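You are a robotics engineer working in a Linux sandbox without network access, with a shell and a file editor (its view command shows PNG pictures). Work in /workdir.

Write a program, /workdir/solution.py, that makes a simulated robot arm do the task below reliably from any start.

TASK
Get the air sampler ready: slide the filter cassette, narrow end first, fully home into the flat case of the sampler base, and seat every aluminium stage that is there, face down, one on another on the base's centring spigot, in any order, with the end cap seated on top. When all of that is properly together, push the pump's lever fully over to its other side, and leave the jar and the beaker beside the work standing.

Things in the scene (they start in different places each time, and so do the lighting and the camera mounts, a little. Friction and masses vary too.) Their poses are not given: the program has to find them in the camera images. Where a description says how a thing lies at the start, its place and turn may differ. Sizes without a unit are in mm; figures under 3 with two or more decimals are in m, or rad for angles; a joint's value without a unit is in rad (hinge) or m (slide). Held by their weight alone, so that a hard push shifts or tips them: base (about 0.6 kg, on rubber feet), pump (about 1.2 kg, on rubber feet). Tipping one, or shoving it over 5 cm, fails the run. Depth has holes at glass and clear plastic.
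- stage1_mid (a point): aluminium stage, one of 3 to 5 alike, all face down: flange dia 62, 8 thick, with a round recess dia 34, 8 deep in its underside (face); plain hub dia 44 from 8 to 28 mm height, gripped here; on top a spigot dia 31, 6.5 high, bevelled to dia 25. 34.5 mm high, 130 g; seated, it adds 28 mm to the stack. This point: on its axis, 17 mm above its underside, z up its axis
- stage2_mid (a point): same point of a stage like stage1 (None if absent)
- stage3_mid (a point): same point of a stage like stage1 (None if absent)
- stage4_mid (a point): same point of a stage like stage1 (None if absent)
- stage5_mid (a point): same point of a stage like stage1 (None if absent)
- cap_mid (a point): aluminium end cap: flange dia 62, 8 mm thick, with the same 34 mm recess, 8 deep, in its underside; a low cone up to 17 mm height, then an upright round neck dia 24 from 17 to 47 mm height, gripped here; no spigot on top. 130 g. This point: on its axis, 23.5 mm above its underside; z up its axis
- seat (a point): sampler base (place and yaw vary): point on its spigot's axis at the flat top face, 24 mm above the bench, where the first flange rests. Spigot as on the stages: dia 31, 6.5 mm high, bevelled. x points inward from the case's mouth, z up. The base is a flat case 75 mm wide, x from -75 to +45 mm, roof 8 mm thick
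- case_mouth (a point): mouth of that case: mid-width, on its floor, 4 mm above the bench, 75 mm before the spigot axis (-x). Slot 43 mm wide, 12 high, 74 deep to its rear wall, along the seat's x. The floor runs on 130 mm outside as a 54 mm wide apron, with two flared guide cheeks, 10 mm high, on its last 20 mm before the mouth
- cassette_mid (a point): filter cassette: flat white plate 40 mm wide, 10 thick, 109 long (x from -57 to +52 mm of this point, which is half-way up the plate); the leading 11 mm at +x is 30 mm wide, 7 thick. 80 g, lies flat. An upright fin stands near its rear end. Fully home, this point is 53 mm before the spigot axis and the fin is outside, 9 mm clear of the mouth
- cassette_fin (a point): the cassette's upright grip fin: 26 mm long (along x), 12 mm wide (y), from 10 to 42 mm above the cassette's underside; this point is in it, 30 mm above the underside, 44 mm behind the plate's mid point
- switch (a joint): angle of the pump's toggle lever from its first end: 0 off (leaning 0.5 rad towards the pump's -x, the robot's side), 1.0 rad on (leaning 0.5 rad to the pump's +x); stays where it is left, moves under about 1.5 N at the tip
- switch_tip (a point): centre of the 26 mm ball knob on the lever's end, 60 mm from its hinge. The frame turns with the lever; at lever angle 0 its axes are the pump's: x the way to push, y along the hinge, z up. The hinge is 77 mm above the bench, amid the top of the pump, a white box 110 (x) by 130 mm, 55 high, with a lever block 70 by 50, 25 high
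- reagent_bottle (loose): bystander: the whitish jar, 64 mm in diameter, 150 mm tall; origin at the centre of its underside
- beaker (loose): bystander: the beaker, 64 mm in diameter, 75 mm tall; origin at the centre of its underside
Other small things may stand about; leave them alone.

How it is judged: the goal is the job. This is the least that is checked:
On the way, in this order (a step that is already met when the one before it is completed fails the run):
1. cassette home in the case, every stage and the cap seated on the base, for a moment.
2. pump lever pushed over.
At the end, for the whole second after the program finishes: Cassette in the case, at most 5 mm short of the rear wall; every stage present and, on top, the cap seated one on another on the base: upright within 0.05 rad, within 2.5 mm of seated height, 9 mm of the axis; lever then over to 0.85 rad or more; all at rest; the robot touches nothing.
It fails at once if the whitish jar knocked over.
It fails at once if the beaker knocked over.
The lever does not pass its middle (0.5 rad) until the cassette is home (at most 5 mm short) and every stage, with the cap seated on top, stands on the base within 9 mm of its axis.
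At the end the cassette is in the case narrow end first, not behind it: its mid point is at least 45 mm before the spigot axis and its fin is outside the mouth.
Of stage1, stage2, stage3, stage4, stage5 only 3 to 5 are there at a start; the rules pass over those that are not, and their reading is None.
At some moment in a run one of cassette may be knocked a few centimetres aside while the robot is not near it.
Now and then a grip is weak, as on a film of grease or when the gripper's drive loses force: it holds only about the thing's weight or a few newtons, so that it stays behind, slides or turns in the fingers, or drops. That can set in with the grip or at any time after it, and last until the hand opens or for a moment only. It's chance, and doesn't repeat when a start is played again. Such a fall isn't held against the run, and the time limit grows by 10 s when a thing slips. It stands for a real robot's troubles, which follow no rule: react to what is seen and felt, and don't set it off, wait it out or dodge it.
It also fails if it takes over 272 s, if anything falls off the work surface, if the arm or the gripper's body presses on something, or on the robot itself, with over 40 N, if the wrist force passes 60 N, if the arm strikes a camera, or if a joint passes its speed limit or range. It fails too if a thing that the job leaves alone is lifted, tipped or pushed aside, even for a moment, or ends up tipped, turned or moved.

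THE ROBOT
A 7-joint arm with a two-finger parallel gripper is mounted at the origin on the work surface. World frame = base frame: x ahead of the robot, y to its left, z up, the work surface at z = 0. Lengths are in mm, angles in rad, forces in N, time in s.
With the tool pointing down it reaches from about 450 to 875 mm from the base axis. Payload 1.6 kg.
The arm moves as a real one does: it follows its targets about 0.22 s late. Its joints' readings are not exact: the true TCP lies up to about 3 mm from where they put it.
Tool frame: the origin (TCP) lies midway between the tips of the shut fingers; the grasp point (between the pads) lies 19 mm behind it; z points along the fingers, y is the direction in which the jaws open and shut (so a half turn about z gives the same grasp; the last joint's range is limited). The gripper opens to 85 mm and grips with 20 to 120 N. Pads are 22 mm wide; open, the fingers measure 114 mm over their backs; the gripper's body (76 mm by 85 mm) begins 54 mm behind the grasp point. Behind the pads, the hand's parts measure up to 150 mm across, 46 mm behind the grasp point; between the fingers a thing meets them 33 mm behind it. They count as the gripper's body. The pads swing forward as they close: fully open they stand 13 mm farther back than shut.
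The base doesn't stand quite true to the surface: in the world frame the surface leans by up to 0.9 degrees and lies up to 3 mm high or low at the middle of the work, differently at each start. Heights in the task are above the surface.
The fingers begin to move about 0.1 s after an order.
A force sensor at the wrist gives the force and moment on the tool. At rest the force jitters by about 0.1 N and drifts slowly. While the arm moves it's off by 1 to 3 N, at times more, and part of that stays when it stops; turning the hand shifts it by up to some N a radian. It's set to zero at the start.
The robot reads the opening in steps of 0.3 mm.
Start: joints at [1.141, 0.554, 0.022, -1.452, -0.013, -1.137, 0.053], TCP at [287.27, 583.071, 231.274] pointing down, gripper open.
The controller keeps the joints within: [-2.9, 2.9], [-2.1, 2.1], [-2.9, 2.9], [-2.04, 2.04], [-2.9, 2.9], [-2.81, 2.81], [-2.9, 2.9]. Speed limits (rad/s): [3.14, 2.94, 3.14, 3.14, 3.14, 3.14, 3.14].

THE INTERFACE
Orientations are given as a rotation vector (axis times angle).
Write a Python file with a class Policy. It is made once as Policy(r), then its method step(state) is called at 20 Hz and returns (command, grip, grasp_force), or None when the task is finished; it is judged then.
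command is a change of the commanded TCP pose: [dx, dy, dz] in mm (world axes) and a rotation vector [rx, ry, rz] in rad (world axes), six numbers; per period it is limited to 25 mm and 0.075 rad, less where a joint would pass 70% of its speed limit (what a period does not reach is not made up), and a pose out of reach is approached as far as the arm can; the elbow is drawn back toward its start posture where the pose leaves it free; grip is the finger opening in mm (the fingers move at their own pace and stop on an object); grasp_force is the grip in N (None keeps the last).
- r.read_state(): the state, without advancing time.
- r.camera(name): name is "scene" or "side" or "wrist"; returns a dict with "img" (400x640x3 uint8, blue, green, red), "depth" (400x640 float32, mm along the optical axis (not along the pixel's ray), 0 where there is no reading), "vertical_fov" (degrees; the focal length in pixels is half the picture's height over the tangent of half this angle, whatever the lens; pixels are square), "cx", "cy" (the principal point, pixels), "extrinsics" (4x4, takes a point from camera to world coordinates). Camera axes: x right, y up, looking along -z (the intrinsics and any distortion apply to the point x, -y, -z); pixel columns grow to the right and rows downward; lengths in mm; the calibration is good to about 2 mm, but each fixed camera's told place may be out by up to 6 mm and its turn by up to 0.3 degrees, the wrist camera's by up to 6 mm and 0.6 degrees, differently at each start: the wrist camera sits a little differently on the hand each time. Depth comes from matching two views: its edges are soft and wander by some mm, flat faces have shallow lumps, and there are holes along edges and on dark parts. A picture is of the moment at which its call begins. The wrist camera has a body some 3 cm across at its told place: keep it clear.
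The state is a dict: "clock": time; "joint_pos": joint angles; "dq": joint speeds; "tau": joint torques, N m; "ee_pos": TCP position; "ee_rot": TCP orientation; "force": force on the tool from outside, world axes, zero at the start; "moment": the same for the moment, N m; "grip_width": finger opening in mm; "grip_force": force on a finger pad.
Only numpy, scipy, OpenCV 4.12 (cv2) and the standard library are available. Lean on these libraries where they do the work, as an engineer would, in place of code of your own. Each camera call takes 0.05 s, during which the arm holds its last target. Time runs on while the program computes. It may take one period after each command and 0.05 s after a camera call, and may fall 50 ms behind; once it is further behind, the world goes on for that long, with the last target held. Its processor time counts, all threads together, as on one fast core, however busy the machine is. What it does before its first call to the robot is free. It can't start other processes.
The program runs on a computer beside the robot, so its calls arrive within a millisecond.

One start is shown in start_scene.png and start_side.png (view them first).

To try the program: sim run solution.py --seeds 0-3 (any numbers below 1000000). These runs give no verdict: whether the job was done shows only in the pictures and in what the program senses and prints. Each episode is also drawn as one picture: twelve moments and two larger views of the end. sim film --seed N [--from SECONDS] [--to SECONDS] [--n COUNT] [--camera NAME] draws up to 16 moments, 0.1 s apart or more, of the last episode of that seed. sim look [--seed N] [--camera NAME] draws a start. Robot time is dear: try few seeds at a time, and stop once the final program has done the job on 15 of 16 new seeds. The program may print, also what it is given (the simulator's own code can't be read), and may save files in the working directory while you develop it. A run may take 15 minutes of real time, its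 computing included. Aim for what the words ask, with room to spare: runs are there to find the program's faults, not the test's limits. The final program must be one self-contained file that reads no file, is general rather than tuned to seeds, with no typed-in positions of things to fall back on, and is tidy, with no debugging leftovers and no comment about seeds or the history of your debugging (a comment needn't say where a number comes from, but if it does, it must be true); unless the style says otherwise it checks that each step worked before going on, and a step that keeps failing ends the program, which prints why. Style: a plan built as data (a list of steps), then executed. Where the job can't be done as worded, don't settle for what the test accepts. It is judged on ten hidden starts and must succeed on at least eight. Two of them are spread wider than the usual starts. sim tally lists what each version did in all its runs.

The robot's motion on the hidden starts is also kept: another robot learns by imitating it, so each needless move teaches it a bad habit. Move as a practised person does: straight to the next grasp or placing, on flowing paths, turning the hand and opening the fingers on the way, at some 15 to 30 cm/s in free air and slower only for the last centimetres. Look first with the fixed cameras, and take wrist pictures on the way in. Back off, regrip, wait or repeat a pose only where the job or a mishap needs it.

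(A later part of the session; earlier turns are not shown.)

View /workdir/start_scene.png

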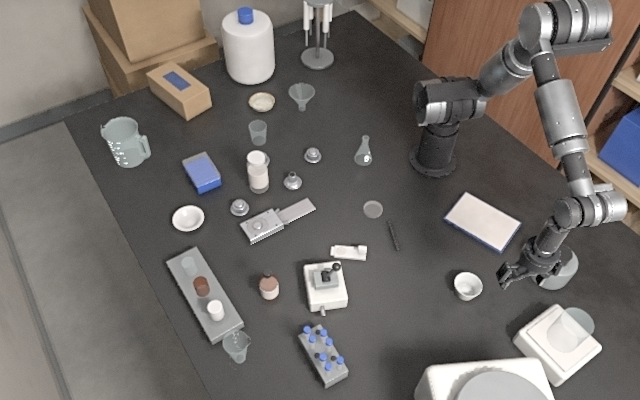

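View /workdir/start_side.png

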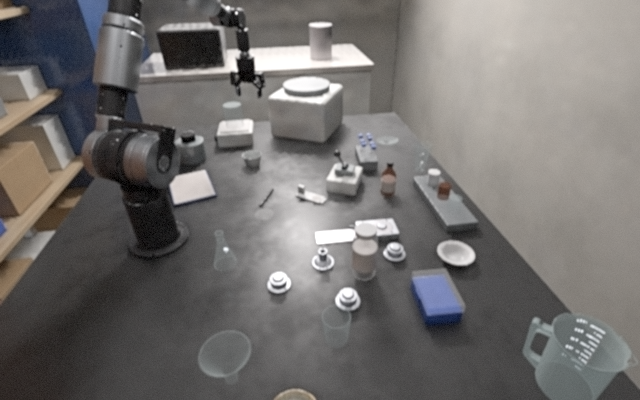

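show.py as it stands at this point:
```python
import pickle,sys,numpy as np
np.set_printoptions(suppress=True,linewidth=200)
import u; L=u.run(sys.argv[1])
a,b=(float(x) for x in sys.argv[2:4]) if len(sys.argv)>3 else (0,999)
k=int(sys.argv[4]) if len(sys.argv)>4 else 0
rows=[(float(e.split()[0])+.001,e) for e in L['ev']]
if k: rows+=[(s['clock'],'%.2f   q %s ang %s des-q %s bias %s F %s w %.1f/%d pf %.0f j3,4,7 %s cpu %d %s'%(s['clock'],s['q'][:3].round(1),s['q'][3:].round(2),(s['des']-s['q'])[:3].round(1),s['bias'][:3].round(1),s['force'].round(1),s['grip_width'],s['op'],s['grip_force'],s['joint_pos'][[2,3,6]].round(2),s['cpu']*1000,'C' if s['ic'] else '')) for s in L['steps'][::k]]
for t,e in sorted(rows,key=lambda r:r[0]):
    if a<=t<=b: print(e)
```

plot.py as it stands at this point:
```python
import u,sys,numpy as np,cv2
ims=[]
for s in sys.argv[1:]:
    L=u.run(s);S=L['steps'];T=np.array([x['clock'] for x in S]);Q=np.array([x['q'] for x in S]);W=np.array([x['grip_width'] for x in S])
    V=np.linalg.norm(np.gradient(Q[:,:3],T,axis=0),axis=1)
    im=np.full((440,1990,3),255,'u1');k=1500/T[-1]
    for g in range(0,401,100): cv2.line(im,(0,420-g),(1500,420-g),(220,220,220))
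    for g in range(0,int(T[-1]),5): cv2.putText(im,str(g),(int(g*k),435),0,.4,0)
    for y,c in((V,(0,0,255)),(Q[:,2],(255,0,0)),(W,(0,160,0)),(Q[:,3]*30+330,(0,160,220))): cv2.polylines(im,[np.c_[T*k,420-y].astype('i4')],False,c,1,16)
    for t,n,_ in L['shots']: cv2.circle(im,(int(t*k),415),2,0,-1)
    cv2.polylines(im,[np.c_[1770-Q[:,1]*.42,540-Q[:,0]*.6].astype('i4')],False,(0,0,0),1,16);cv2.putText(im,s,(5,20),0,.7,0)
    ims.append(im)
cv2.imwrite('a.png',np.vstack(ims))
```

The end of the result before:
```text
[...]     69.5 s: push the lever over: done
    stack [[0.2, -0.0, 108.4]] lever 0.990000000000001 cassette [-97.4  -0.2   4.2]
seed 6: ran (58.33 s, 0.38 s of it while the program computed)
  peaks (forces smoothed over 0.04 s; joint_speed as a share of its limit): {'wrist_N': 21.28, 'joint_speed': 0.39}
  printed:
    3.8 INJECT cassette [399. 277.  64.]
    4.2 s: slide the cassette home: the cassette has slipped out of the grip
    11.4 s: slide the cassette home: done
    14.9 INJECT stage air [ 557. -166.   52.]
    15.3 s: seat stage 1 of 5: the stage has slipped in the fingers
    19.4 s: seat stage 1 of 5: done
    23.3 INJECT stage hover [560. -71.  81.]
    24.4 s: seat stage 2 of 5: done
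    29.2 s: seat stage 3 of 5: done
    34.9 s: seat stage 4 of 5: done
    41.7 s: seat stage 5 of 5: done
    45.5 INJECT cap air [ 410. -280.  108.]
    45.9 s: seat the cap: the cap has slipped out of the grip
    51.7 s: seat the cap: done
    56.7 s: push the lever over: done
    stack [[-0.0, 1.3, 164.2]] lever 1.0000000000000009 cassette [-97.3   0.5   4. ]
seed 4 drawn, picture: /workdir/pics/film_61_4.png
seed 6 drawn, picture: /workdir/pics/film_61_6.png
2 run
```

```bash
cd /workdir; python3 show.py 4 22.2 23.2 1 | cut -c1-160;  python3 show.py 4 27.5 33 3 | cut -c1-160; python3 show.py 4 57 60 2 | cut -c1-160
```

```bash
cd /workdir; awk 'length>120{print FILENAME": "FNR": "length}' solution.py; python3 -m pyflakes solution.py 2>&1 | head; python3 plot.py 6 15
```

View /workdir/a.png

```text
22.20   q [ 660.  -269.7   18.7] ang [0.44 0.   0.  ] des-q [-0.9 -0.3 -6. ] bias [0.3 0.9 1. ] F [ 0.1  2.7 -0.5] w 58.9/59 pf 0 j3,4,7 [ 0.02 -1.39 -0.76] cpu
22.25   q [ 659.7 -269.9   16.3] ang [0.44 0.   0.  ] des-q [-0.7 -0.1 -3.6] bias [0.4 0.9 1. ] F [-0.3  3.2 -0.6] w 58.9/0 pf 0 j3,4,7 [ 0.02 -1.39 -0.76] cpu 
22.30   q [ 659.5 -270.    14.8] ang [0.44 0.   0.  ] des-q [-0.4  0.  -2.1] bias [0.4 0.8 0.9] F [-0.2  2.2 -0.5] w 58.9/0 pf 0 j3,4,7 [ 0.02 -1.39 -0.76] cpu 
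22.35   q [ 659.3 -270.2   13.9] ang [ 0.44  0.   -0.  ] des-q [-0.3  0.2 -1.2] bias [0.4 0.8 0.9] F [-0.2  2.6 -0.4] w 58.9/0 pf 0 j3,4,7 [ 0.02 -1.39 -0.76] c
22.40   q [ 659.3 -270.3   13.5] ang [ 0.44  0.   -0.  ] des-q [-0.3  0.3 -0.8] bias [0.4 0.7 0.9] F [-0.4  2.6  0.1] w 53.1/0 pf 0 j3,4,7 [ 0.02 -1.39 -0.76] c
22.45   q [ 659.4 -270.4   13.4] ang [ 0.44  0.   -0.  ] des-q [-0.3  0.4 -0.7] bias [0.5 0.6 1. ] F [-0.5  2.9 -0.2] w 45.8/0 pf 0 j3,4,7 [ 0.02 -1.39 -0.76] c
22.50   q [ 659.6 -270.7   13.6] ang [ 0.44  0.   -0.  ] des-q [-0.6  0.7 -0.9] bias [0.6 0.5 1.1] F [-1.1  5.1 16.9] w 42.3/0 pf 52 j3,4,7 [ 0.02 -1.39 -0.76] 
22.55   q [ 659.6 -270.7   13.7] ang [ 0.44  0.   -0.  ] des-q [-0.6  0.7 -0.8] bias [0.6 0.4 1.2] F [-1.5  3.5 11.4] w 42.3/0 pf 51 j3,4,7 [ 0.02 -1.39 -0.76] 
22.71   q [ 659.7 -270.6   13.3] ang [ 0.44  0.   -0.  ] des-q [-0.6  0.6  0.7] bias [0.7 0.3 1.3] F [-0.5  2.5  6. ] w 42.3/0 pf 52 j3,4,7 [ 0.02 -1.39 -0.76] 
22.76   q [ 659.5 -270.5   13.1] ang [ 0.44  0.   -0.  ] des-q [-0.5  0.5  4. ] bias [0.8 0.3 1.3] F [-0.6  2.2 -0.3] w 43.5/0 pf 13 j3,4,7 [ 0.02 -1.4  -0.76] 
22.81   q [ 659.2 -270.3   12.9] ang [ 0.43  0.   -0.  ] des-q [-0.2  0.3  4.2] bias [0.8 0.3 1.3] F [-0.8  2.3  0.9] w 43.8/59 pf 6 j3,4,7 [ 0.02 -1.4  -0.76] 
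22.86   q [ 659.1 -270.2   12.7] ang [ 0.43  0.   -0.  ] des-q [-0.1  0.2  4.3] bias [0.8 0.3 1.2] F [-0.6  2.2  0.6] w 43.8/59 pf 5 j3,4,7 [ 0.02 -1.4  -0.76] 
22.91   q [ 659.  -270.1   12.7] ang [ 0.43  0.   -0.  ] des-q [0.  0.1 4.3] bias [0.7 0.3 1. ] F [-0.2  2.2 -0.3] w 43.8/59 pf 4 j3,4,7 [ 0.03 -1.4  -0.76] cpu
22.96   q [ 658.6 -270.    13. ] ang [0.43 0.   0.  ] des-q [ 0.4 -0.   4. ] bias [0.6 0.3 0.6] F [-0.4  2.5 -0.1] w 49.6/59 pf 0 j3,4,7 [ 0.03 -1.4  -0.76] cpu
23.01   q [ 658.4 -269.8   13.7] ang [0.43 0.   0.  ] des-q [ 0.6 -0.2  3.6] bias [0.5 0.4 0.3] F [-0.7  2.7 -0. ] w 56.9/59 pf 0 j3,4,7 [ 0.03 -1.4  -0.76] cpu
23.06   q [ 658.4 -269.8   14.4] ang [0.43 0.   0.  ] des-q [ 0.6 -0.2  4.6] bias [0.4 0.4 0. ] F [-0.7  2.6  0. ] w 58.9/59 pf 0 j3,4,7 [ 0.03 -1.4  -0.76] cpu
23.11   q [ 658.4 -269.8   15.1] ang [0.43 0.   0.  ] des-q [ 0.6 -0.2  7.7] bias [ 0.4  0.4 -0.1] F [-0.7  2.6  0. ] w 58.9/59 pf 0 j3,4,7 [ 0.03 -1.4  -0.76] 
23.16   q [ 658.4 -269.8   15.8] ang [0.43 0.   0.  ] des-q [ 0.6 -0.2 12.9] bias [ 0.3  0.4 -0.1] F [-0.7  2.6  0. ] w 58.9/59 pf 0 j3,4,7 [ 0.03 -1.4  -0.76] 
27.50   q [ 782.7 -184.1   70.5] ang [-0.01  0.   -0.  ] des-q [ -1.4 -18.  -18.8] bias [0.7 1.7 0.7] F [ 0.6  3.4 -0.2] w 58.9/59 pf 0 j3,4,7 [ 0.02 -1.01 -0.1
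27.65   q [ 781.  -195.5   57. ] ang [-0.11  0.01 -0.  ] des-q [  0.2  -6.5 -15.8] bias [0.4 2.6 0.4] F [-1.6  3.8 -0.4] w 58.9/59 pf 0 j3,4,7 [ 0.   -1.01 -0.1
27.80   q [ 782.1 -200.3   49.3] ang [-0.15  0.   -0.  ] des-q [ -0.9  -1.7 -25.1] bias [0.6 2.8 0.3] F [0.  5.  0.8] w 58.9/59 pf 0 j3,4,7 [ 0.   -1.01 -0.06] 
27.95   q [ 782.  -203.5   37.1] ang [-0.17 -0.   -0.  ] des-q [ -0.8   1.5 -23.3] bias [0.8 2.5 0.5] F [0.2 4.6 0.6] w 58.9/59 pf 0 j3,4,7 [ 0.   -1.01 -0.05] 
28.10   q [ 780.7 -203.9   21.8] ang [-0.17  0.   -0.  ] des-q [ 0.5  1.9 -9.2] bias [0.6 1.6 0.7] F [ 0.4  5.4 -0.3] w 58.9/59 pf 0 j3,4,7 [ 0.01 -1.02 -0.04] 
28.25   q [ 780.5 -203.5   14.5] ang [-0.17  0.   -0.  ] des-q [ 0.7  1.5 -1.9] bias [0.3 1.1 0.4] F [ 0.1  4.6 -0.2] w 58.9/0 pf 0 j3,4,7 [ 0.01 -1.03 -0.04] c
28.40   q [ 781.1 -203.    13.2] ang [-0.17  0.   -0.  ] des-q [ 0.1  1.  -0.6] bias [0.3 0.8 0.5] F [0.4 4.4 0.3] w 45.8/0 pf 0 j3,4,7 [ 0.02 -1.03 -0.04] cpu 
28.55   q [ 781.6 -203.2   13.6] ang [-0.17  0.   -0.  ] des-q [-0.4  1.2  0. ] bias [0.5 0.4 0.9] F [-1.8  4.9  9.2] w 42.3/0 pf 52 j3,4,7 [ 0.02 -1.03 -0.03] 
28.70   q [ 781.7 -203.2   13.6] ang [-0.17  0.   -0.  ] des-q [-0.5  1.2 12. ] bias [ 0.7 -0.   1.2] F [0.1 3.4 5.1] w 42.3/0 pf 51 j3,4,7 [ 0.03 -1.03 -0.03] 
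28.85   q [ 780.3 -201.4   15.8] ang [-0.17  0.01 -0.  ] des-q [ 2.1  7.7 32.8] bias [0.5 0.1 0.7] F [ 0.2  4.8 -2.6] w 42.3/0 pf 51 j3,4,7 [ 0.04 -1.03 -0.03] 
28.95 fit stage sl4 A q0.80 a2674 at [ 779.7 -200.3   14.2] yaw -0.165 tilt [ 0.006 -0.003] d [ 0.7 -1.2  0.2]
28.95 fit stage sl20 A q0.70 a1828 at [ 783.7 -202.4   14.7] yaw -0.153 tilt [-0.317  0.179] d [ 4.7 -3.3  0.7]
29.05   q [ 780.4 -197.5   38.8] ang [-0.18  0.01 -0.  ] des-q [ 2.9 11.7 17.8] bias [-0.1 -0.   0.1] F [-0.5  4.4 -0.4] w 42.3/0 pf 51 j3,4,7 [ 0.04 -1.03 -0.0
29.20   q [ 783.8 -189.2   54.1] ang [-0.18 -0.   -0.  ] des-q [-0.5  3.3  2.5] bias [ 0.3 -0.8  0.6] F [ 0.   5.3 -0.1] w 42.3/0 pf 51 j3,4,7 [ 0.04 -1.03  0. 
29.35   q [ 783.6 -185.7   55.9] ang [-0.18  0.   -0.  ] des-q [-0.3 -0.1  6.7] bias [ 0.5 -0.3  0.8] F [-0.1  4.5 -1.5] w 42.3/0 pf 51 j3,4,7 [ 0.04 -1.03  0.0
29.50   q [ 782.9 -184.5   57. ] ang [-0.18  0.01 -0.  ] des-q [ 0.4 -1.4  7.8] bias [0.3 0.2 0.3] F [ 0.5  4.6 -2. ] w 42.3/0 pf 51 j3,4,7 [ 0.05 -1.03  0.01] 
29.65   q [ 783.5 -183.7   62.6] ang [-0.18  0.   -0.  ] des-q [ -1.5 -11.8 -11.7] bias [ 0.2  1.  -0.3] F [ 0.7  5.3 -1.1] w 42.3/0 pf 51 j3,4,7 [ 0.05 -1.03  
29.80   q [ 784.2 -188.5   61.1] ang [-0.18 -0.   -0.  ] des-q [ -3.  -13.5 -14.7] bias [0.7 1.1 0.7] F [ 1.5  4.3 -0.7] w 42.3/0 pf 51 j3,4,7 [ 0.06 -1.03  0.0
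29.95   q [ 782.  -198.5   51.8] ang [-0.17  0.   -0.  ] des-q [-0.8 -3.5 -8.9] bias [0.9 0.9 1.5] F [ 0.2  4.1 -1.2] w 42.3/0 pf 51 j3,4,7 [ 0.06 -1.03 -0.01] 
30.10   q [ 780.5 -202.2   45. ] ang [-0.17  0.   -0.  ] des-q [ 0.7  0.2 -6.3] bias [0.5 0.4 0.9] F [-0.3  4.4 -1.1] w 42.3/0 pf 51 j3,4,7 [ 0.06 -1.03 -0.01] 
30.25   q [ 780.9 -202.    41.3] ang [-0.17  0.   -0.  ] des-q [ 0.3  0.  -6.6] bias [0.4 0.3 0.7] F [ 0.2  4.9 -1.4] w 42.3/0 pf 51 j3,4,7 [ 0.07 -1.03 -0.01] 
30.40   q [ 781.2 -201.7   37.6] ang [-0.16  0.   -0.  ] des-q [ 0.  -0.3 -7. ] bias [0.4 0.5 0.7] F [ 0.2  4.9 -1.2] w 42.3/0 pf 51 j3,4,7 [ 0.07 -1.03 -0.01] 
30.55   q [ 781.2 -201.9   33.5] ang [-0.16  0.   -0.  ] des-q [-0.  -0.1 -7. ] bias [0.4 0.5 0.7] F [-0.3  4.6 -0.9] w 42.3/0 pf 51 j3,4,7 [ 0.07 -1.04 -0.01] 
30.70   q [ 781.1 -202.    29.3] ang [-0.16  0.   -0.  ] des-q [ 0.1  0.  -6.9] bias [0.4 0.5 0.6] F [-0.2  5.1 -0.8] w 42.3/0 pf 51 j3,4,7 [ 0.07 -1.04 -0.01] 
30.85   q [ 781.  -202.1   25.2] ang [-0.17  0.   -0.  ] des-q [ 0.2  0.1 -6.9] bias [0.3 0.5 0.5] F [-0.2  5.  -0.7] w 42.3/0 pf 51 j3,4,7 [ 0.08 -1.04 -0.01] 
31.00   q [ 781.1 -202.1   21.2] ang [-0.17  0.   -0.  ] des-q [ 0.1  0.1 -6.4] bias [0.3 0.4 0.4] F [-0.3  4.8 -1.3] w 42.3/0 pf 51 j3,4,7 [ 0.08 -1.04 -0.01] 
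31.15   q [ 781.4 -202.4   18.3] ang [-0.17  0.   -0.  ] des-q [-0.2  0.2  0.6] bias [0.3 0.3 0.6] F [-1.7  5.8  8.9] w 42.3/59 pf 52 j3,4,7 [ 0.08 -1.04 -0.01]
31.30   q [ 781.4 -202.2   17.4] ang [-0.17  0.   -0.  ] des-q [-0.2 -0.1  1.7] bias [0.5 0.2 1.1] F [ 0.2  4.6 -0. ] w 55.4/59 pf 0 j3,4,7 [ 0.08 -1.04 -0.01] 
31.45   q [ 781.3 -202.1   17.2] ang [-0.17  0.   -0.  ] des-q [-0.1 -0.1 10.2] bias [0.5 0.3 0.4] F [ 0.1  4.7 -0. ] w 58.9/59 pf 0 j3,4,7 [ 0.08 -1.04 -0.  ] 
31.60   q [ 780.1 -201.8   19.7] ang [-0.17  0.01 -0.  ] des-q [ 1.1 -0.4 25.1] bias [ 0.1  0.4 -0.3] F [ 0.4  4.6 -0.7] w 58.9/59 pf 0 j3,4,7 [ 0.08 -1.04 -0. 
31.75   q [ 780.1 -201.9   32.7] ang [-0.17  0.01 -0.  ] des-q [ 1.1 -0.3 19.8] bias [-0.2  0.5 -0.5] F [-0.3  5.3 -0.1] w 58.9/59 pf 0 j3,4,7 [ 0.09 -1.04 -0. 
31.90   q [ 781.9 -202.4   47.6] ang [-0.17  0.   -0.  ] des-q [-0.7  0.2  5. ] bias [0.1 0.4 0.1] F [ 0.2  4.7 -0.8] w 58.9/59 pf 0 j3,4,7 [ 0.09 -1.03 -0.  ] 
32.00 fit stage sl14  q0.40 a1642 at [ 781.1 -202.3    3.3] yaw -0.165 tilt [0.004 0.001] d [-0.  -0.2  0.2]
32.00 fit stage sl8 A q0.94 a3129 at [ 781.2 -202.4    6.4] yaw 0.003 tilt [-0.103  0.014] d [-1.3 -0.8  3.1]
32.00 fit stage sl6  q0.42 a1665 at [ 781.9 -202.6    3.3] yaw -0.165 tilt [0.004 0.001] d [11.8 10.4  0.2]
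32.00 fit stage sl6  q0.44 a1600 at [ 781.3 -202.4    3.2] yaw -0.165 tilt [0.004 0.001] d [ 11.1 -11.4   0.1]
32.00 fit stage sl6  q0.43 a1657 at [ 781.8 -202.1    3.5] yaw -0.165 tilt [0.004 0.001] d [-10.3  10.9   0.4]
32.00 fit stage sl6  q0.42 a1585 at [ 781.3 -202.4    3.3] yaw -0.165 tilt [0.004 0.001] d [-10.9 -11.4   0.2]
32.17   q [ 781.1 -202.2   52.1] ang [-0.17  0.   -0.  ] des-q [-0.1 -0.1  3. ] bias [0.3 0.4 0.4] F [ 0.   4.5 -0.2] w 58.9/59 pf 0 j3,4,7 [ 0.09 -1.03 -0.  ] 
32.33   q [ 781.7 -202.2   52.3] ang [-0.17 -0.   -0.  ] des-q [-1.5 -0.   3.6] bias [0.4 0.4 0.1] F [0.9 4.3 0.1] w 58.9/59 pf 0 j3,4,7 [ 0.09 -1.04 -0.  ] cpu
32.38 fit stage sl14  q0.41 a1628 at [ 781.2 -202.2    3.3] yaw 0.003 tilt [0.003 0.001] d [ 0.   0.1 -3.2]
32.38 fit stage sl8 A q0.93 a3130 at [ 781.1 -202.4    6.4] yaw 0.001 tilt [-0.101  0.014] d [0.1 0.  2.8]
32.38 fit stage sl6  q0.45 a1667 at [ 780.5 -202.7    3.4] yaw 0.003 tilt [0.003 0.001] d [10.4 10.7 -3. ]
32.38 fit stage sl6  q0.45 a1642 at [ 781.6 -202.7    3.2] yaw 0.003 tilt [0.003 0.001] d [ 11.5 -11.4  -3.2]
32.38 fit stage sl6  q0.67 a2698 at [ 780.6 -202.1    7. ] yaw 0.003 tilt [0.003 0.001] d [-11.5  11.3   0.6]
32.38 fit stage sl6  q0.44 a1633 at [ 781.1 -202.6    3.4] yaw 0.003 tilt [0.003 0.001] d [-11.1 -11.2  -3. ]
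32.58   q [ 781.  -201.6   56.9] ang [-0.16 -0.08  0.  ] des-q [-0.8 -0.7 -4.1] bias [0.7 0.7 0.2] F [-0.5  4.6  0.2] w 58.9/59 pf 0 j3,4,7 [ 0.08 -1.14 -0.01] 
32.73   q [ 780.9 -201.8   56.3] ang [-0.17 -0.1   0.  ] des-q [ -0.8  -0.5 -17.4] bias [1.  0.9 0.9] F [0.4 5.  0.2] w 58.9/59 pf 0 j3,4,7 [ 0.08 -1.16 -0.01] 
32.88   q [ 780.7 -202.7   48.9] ang [-0.17 -0.1   0.  ] des-q [ -0.5   0.5 -26.2] bias [1.1 0.7 1.1] F [-0.4  4.6  0.2] w 58.9/59 pf 0 j3,4,7 [ 0.07 -1.17 -0.0
57.03   q [ 580.7 -123.4   93.5] ang [-0.47  0.   -0.  ] des-q [24.8 59.8 45.1] bias [0.1 0.4 0.7] F [ 0.2  4.6 -1.3] w 22.5/0 pf 49 j3,4,7 [-0.03 -1.71  0.29] 
57.13   q [ 589.2 -100.3  111.4] ang [-0.47 -0.   -0.  ] des-q [30.5 54.2 36.9] bias [0.3 0.5 0.7] F [-1.5  4.7 -1. ] w 22.5/0 pf 49 j3,4,7 [-0.03 -1.69  0.33] 
57.23   q [600.3 -78.6 128.2] ang [-0.47 -0.    0.  ] des-q [36.1 48.4 23.3] bias [0.5 0.4 0.8] F [ 0.3  5.9 -0. ] w 22.5/0 pf 49 j3,4,7 [-0.03 -1.66  0.37] cpu
57.33   q [613.5 -58.8 141.3] ang [-0.47 -0.01  0.  ] des-q [41.9 42.9 10.3] bias [0.7 0.3 0.9] F [0.8 4.9 0.5] w 32.4/0 pf 0 j3,4,7 [-0.02 -1.62  0.41] cpu 2 
57.43 fit cap sl4 A q0.26 a8 at [628.2 -42.  128.6] yaw -0.465 tilt [-0.055 -0.132] d [-0.5 -0.8  0.2]
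57.43 fit cap sl20 A q0.68 a23 at [614.  -38.4 138.7] yaw -0.420 tilt [-0.02   0.495] d [-14.8   2.8  10.3]
57.43   q [628.7 -41.3 149.7] ang [-0.47 -0.01  0.  ] des-q [36.9 31.8  1.9] bias [1.  0.3 1.3] F [1.  4.3 0. ] w 32.6/0 pf 0 j3,4,7 [-0.01 -1.58  0.44] cpu 36 
57.58   q [652.2 -19.8 152.7] ang [-0.47 -0.01  0.  ] des-q [13.5 10.3 -1.1] bias [0.8 0.2 2. ] F [ 1.5  7.6 -0.6] w 11.6/0 pf 0 j3,4,7 [-0.   -1.51  0.48] cpu 
57.68   q [659.3 -13.  151.5] ang [-0.47 -0.01 -0.  ] des-q [6.4 3.5 0.1] bias [0.3 0.3 1.9] F [ 1.2  6.2 -0.3] w 0.3/0 pf 0 j3,4,7 [ 0.   -1.49  0.49] cpu 0 
57.78   q [662.3 -11.1 150.9] ang [-0.47 -0.   -0.  ] des-q [3.4 1.6 0.6] bias [-0.1  0.3  1.6] F [1.7 5.3 0.1] w 0.0/0 pf 0 j3,4,7 [ 0.   -1.48  0.5 ] cpu 2 
57.88   q [664.1 -10.6 150.9] ang [-0.47 -0.   -0.  ] des-q [1.6 1.1 0.6] bias [-0.2  0.1  1.5] F [ 1.3  4.9 -0.1] w 0.0/0 pf 0 j3,4,7 [ 0.01 -1.48  0.5 ] cpu 1
57.98 fit cap sl14  q0.84 a2987 at [624.8 -52.6   2.6] yaw -0.467 tilt [0.003 0.001] d [ -3.8 -11.4  -0.3]
57.98 fit cap sl14  q0.84 a2998 at [624.7 -52.6   2.6] yaw -0.467 tilt [0.003 0.001] d [-0.1 -0.  -0. ]
57.98   q [665.2 -10.  151. ] ang [-0.47 -0.   -0.  ] des-q [0.5 0.5 0.6] bias [-0.2 -0.   1.4] F [ 1.3  5.1 -0.2] w 0.0/42 pf 0 j3,4,7 [ 0.01 -1.47  0.51] cpu 
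58.18   q [665.9  -9.1 150.9] ang [-0.47 -0.   -0.  ] des-q [-0.8 -0.9  0.7] bias [-0.1  0.2  1.2] F [0.9 5.3 0. ] w 0.0/42 pf 0 j3,4,7 [ 0.01 -1.47  0.51] cpu 
58.28   q [666.1  -8.7 150.8] ang [-0.46 -0.   -0.  ] des-q [-2.5 -3.1  0.8] bias [0.  0.4 1. ] F [0.8 5.3 0.3] w 13.4/42 pf 0 j3,4,7 [ 0.01 -1.47  0.5 ] cpu 0 
58.38   q [665.9  -8.6 150.3] ang [-0.43 -0.   -0.  ] des-q [-4.6 -5.5  1.2] bias [0.2 0.8 0.7] F [ 1.6  4.9 -0.5] w 28.3/42 pf 0 j3,4,7 [ 0.02 -1.47  0.48] cpu
58.48   q [664.4  -9.9 149.8] ang [-0.36 -0.   -0.  ] des-q [-5.4 -6.7  1.8] bias [0.2 1.  0.2] F [ 0.9  4.7 -0.6] w 41.5/42 pf 0 j3,4,7 [ 0.03 -1.48  0.41] cpu
58.58   q [662.5 -11.9 150.1] ang [-0.26 -0.   -0.  ] des-q [-5.9 -7.1  1.5] bias [ 0.2  1.3 -0.2] F [1.9 4.3 0.3] w 42.0/42 pf 0 j3,4,7 [ 0.06 -1.49  0.32] cpu
58.68   q [660.4 -14.5 150.7] ang [-0.13 -0.   -0.  ] des-q [-5.9 -6.8  0.9] bias [ 0.2  1.4 -0.3] F [0.4 5.3 0. ] w 42.0/42 pf 0 j3,4,7 [ 0.09 -1.51  0.2 ] cpu
58.78   q [658.2 -17.2 151.1] ang [ 0. -0. -0.] des-q [-5.7 -6.2  0.4] bias [ 0.3  1.4 -0.3] F [-0.7  3.9  0.3] w 42.0/42 pf 0 j3,4,7 [ 0.12 -1.52  0.08] cpu 2 
58.88   q [656.1 -19.6 151.5] ang [ 0.13 -0.    0.  ] des-q [-5.6 -5.9  0. ] bias [ 0.3  1.4 -0.3] F [-0.4  4.4  0.7] w 42.0/42 pf 0 j3,4,7 [ 0.14 -1.53 -0.04] 
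58.98   q [654.  -22.  151.6] ang [ 0.26 -0.    0.  ] des-q [-5.5 -5.6 -0. ] bias [ 0.4  1.4 -0.3] F [-0.7  2.7 -0.6] w 42.0/42 pf 0 j3,4,7 [ 0.17 -1.55 -0.16] 
59.08   q [651.9 -24.2 151.6] ang [ 0.39 -0.    0.  ] des-q [-5.4 -5.5 -0. ] bias [ 0.4  1.4 -0.3] F [-0.1  2.1 -1. ] w 42.0/42 pf 0 j3,4,7 [ 0.19 -1.56 -0.28] 
59.18   q [649.9 -26.4 151.6] ang [ 0.52 -0.    0.  ] des-q [-5.4 -5.5 -0. ] bias [ 0.4  1.4 -0.3] F [-1.   2.6 -0.3] w 42.0/42 pf 0 j3,4,7 [ 0.22 -1.57 -0.4 ] 
59.28   q [647.8 -28.5 151.6] ang [ 0.65 -0.    0.  ] des-q [-5.4 -5.5 -0.1] bias [ 0.5  1.4 -0.2] F [-1.6  2.2 -0.4] w 42.0/42 pf 0 j3,4,7 [ 0.24 -1.58 -0.52] 
59.38   q [645.8 -30.6 151.6] ang [ 0.77 -0.    0.  ] des-q [-5.3 -5.5 -0.1] bias [ 0.5  1.3 -0.2] F [-2.   1.6 -0.9] w 42.0/42 pf 0 j3,4,7 [ 0.26 -1.59 -0.64] 
59.48   q [643.8 -32.7 151.6] ang [ 0.9 -0.   0. ] des-q [-5.3 -5.5 -0.1] bias [ 0.5  1.3 -0.2] F [-0.9  1.9  0. ] w 42.0/42 pf 0 j3,4,7 [ 0.28 -1.6  -0.76] cpu
59.58   q [641.8 -34.8 151.6] ang [ 1.02 -0.    0.  ] des-q [-5.3 -5.5 -2.6] bias [ 0.5  1.3 -0.2] F [0.9 0.1 0.7] w 42.0/42 pf 0 j3,4,7 [ 0.3  -1.61 -0.87] cpu
59.68   q [639.9 -36.9 151.5] ang [ 1.15 -0.    0.  ] des-q [ -5.4  -5.5 -11.2] bias [ 0.5  1.3 -0.2] F [1.7 0.2 0.3] w 42.0/42 pf 0 j3,4,7 [ 0.32 -1.62 -0.99] 
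59.78   q [638.1 -39.  149.6] ang [ 1.27 -0.    0.  ] des-q [ -5.6  -5.5 -23.8] bias [ 0.6  1.3 -0.2] F [ 0.6  0.1 -0.1] w 42.0/42 pf 0 j3,4,7 [ 0.34 -1.63 -1.1
59.88   q [636.5 -41.3 144.7] ang [ 1.4 -0.  -0. ] des-q [ -6.1  -5.3 -34.9] bias [ 0.7  1.3 -0.2] F [ 1.  -1.8  1.1] w 42.0/42 pf 0 j3,4,7 [ 0.35 -1.64 -1.23] 
59.98   q [634.7 -43.6 134.5] ang [ 1.52 -0.   -0.  ] des-q [ -6.3  -5.2 -40.7] bias [0.8 1.2 0. ] F [ 2.  -1.9  0.4] w 42.0/42 pf 0 j3,4,7 [ 0.37 -1.66 -1.34]
```

```text
solution.py: 182: 121
solution.py: 402: 125
solution.py: 758: 127
solution.py: 859: 121
solution.py: 873: 125
solution.py: 888: 125
solution.py: 1162: 124
solution.py: 1328: 121
```

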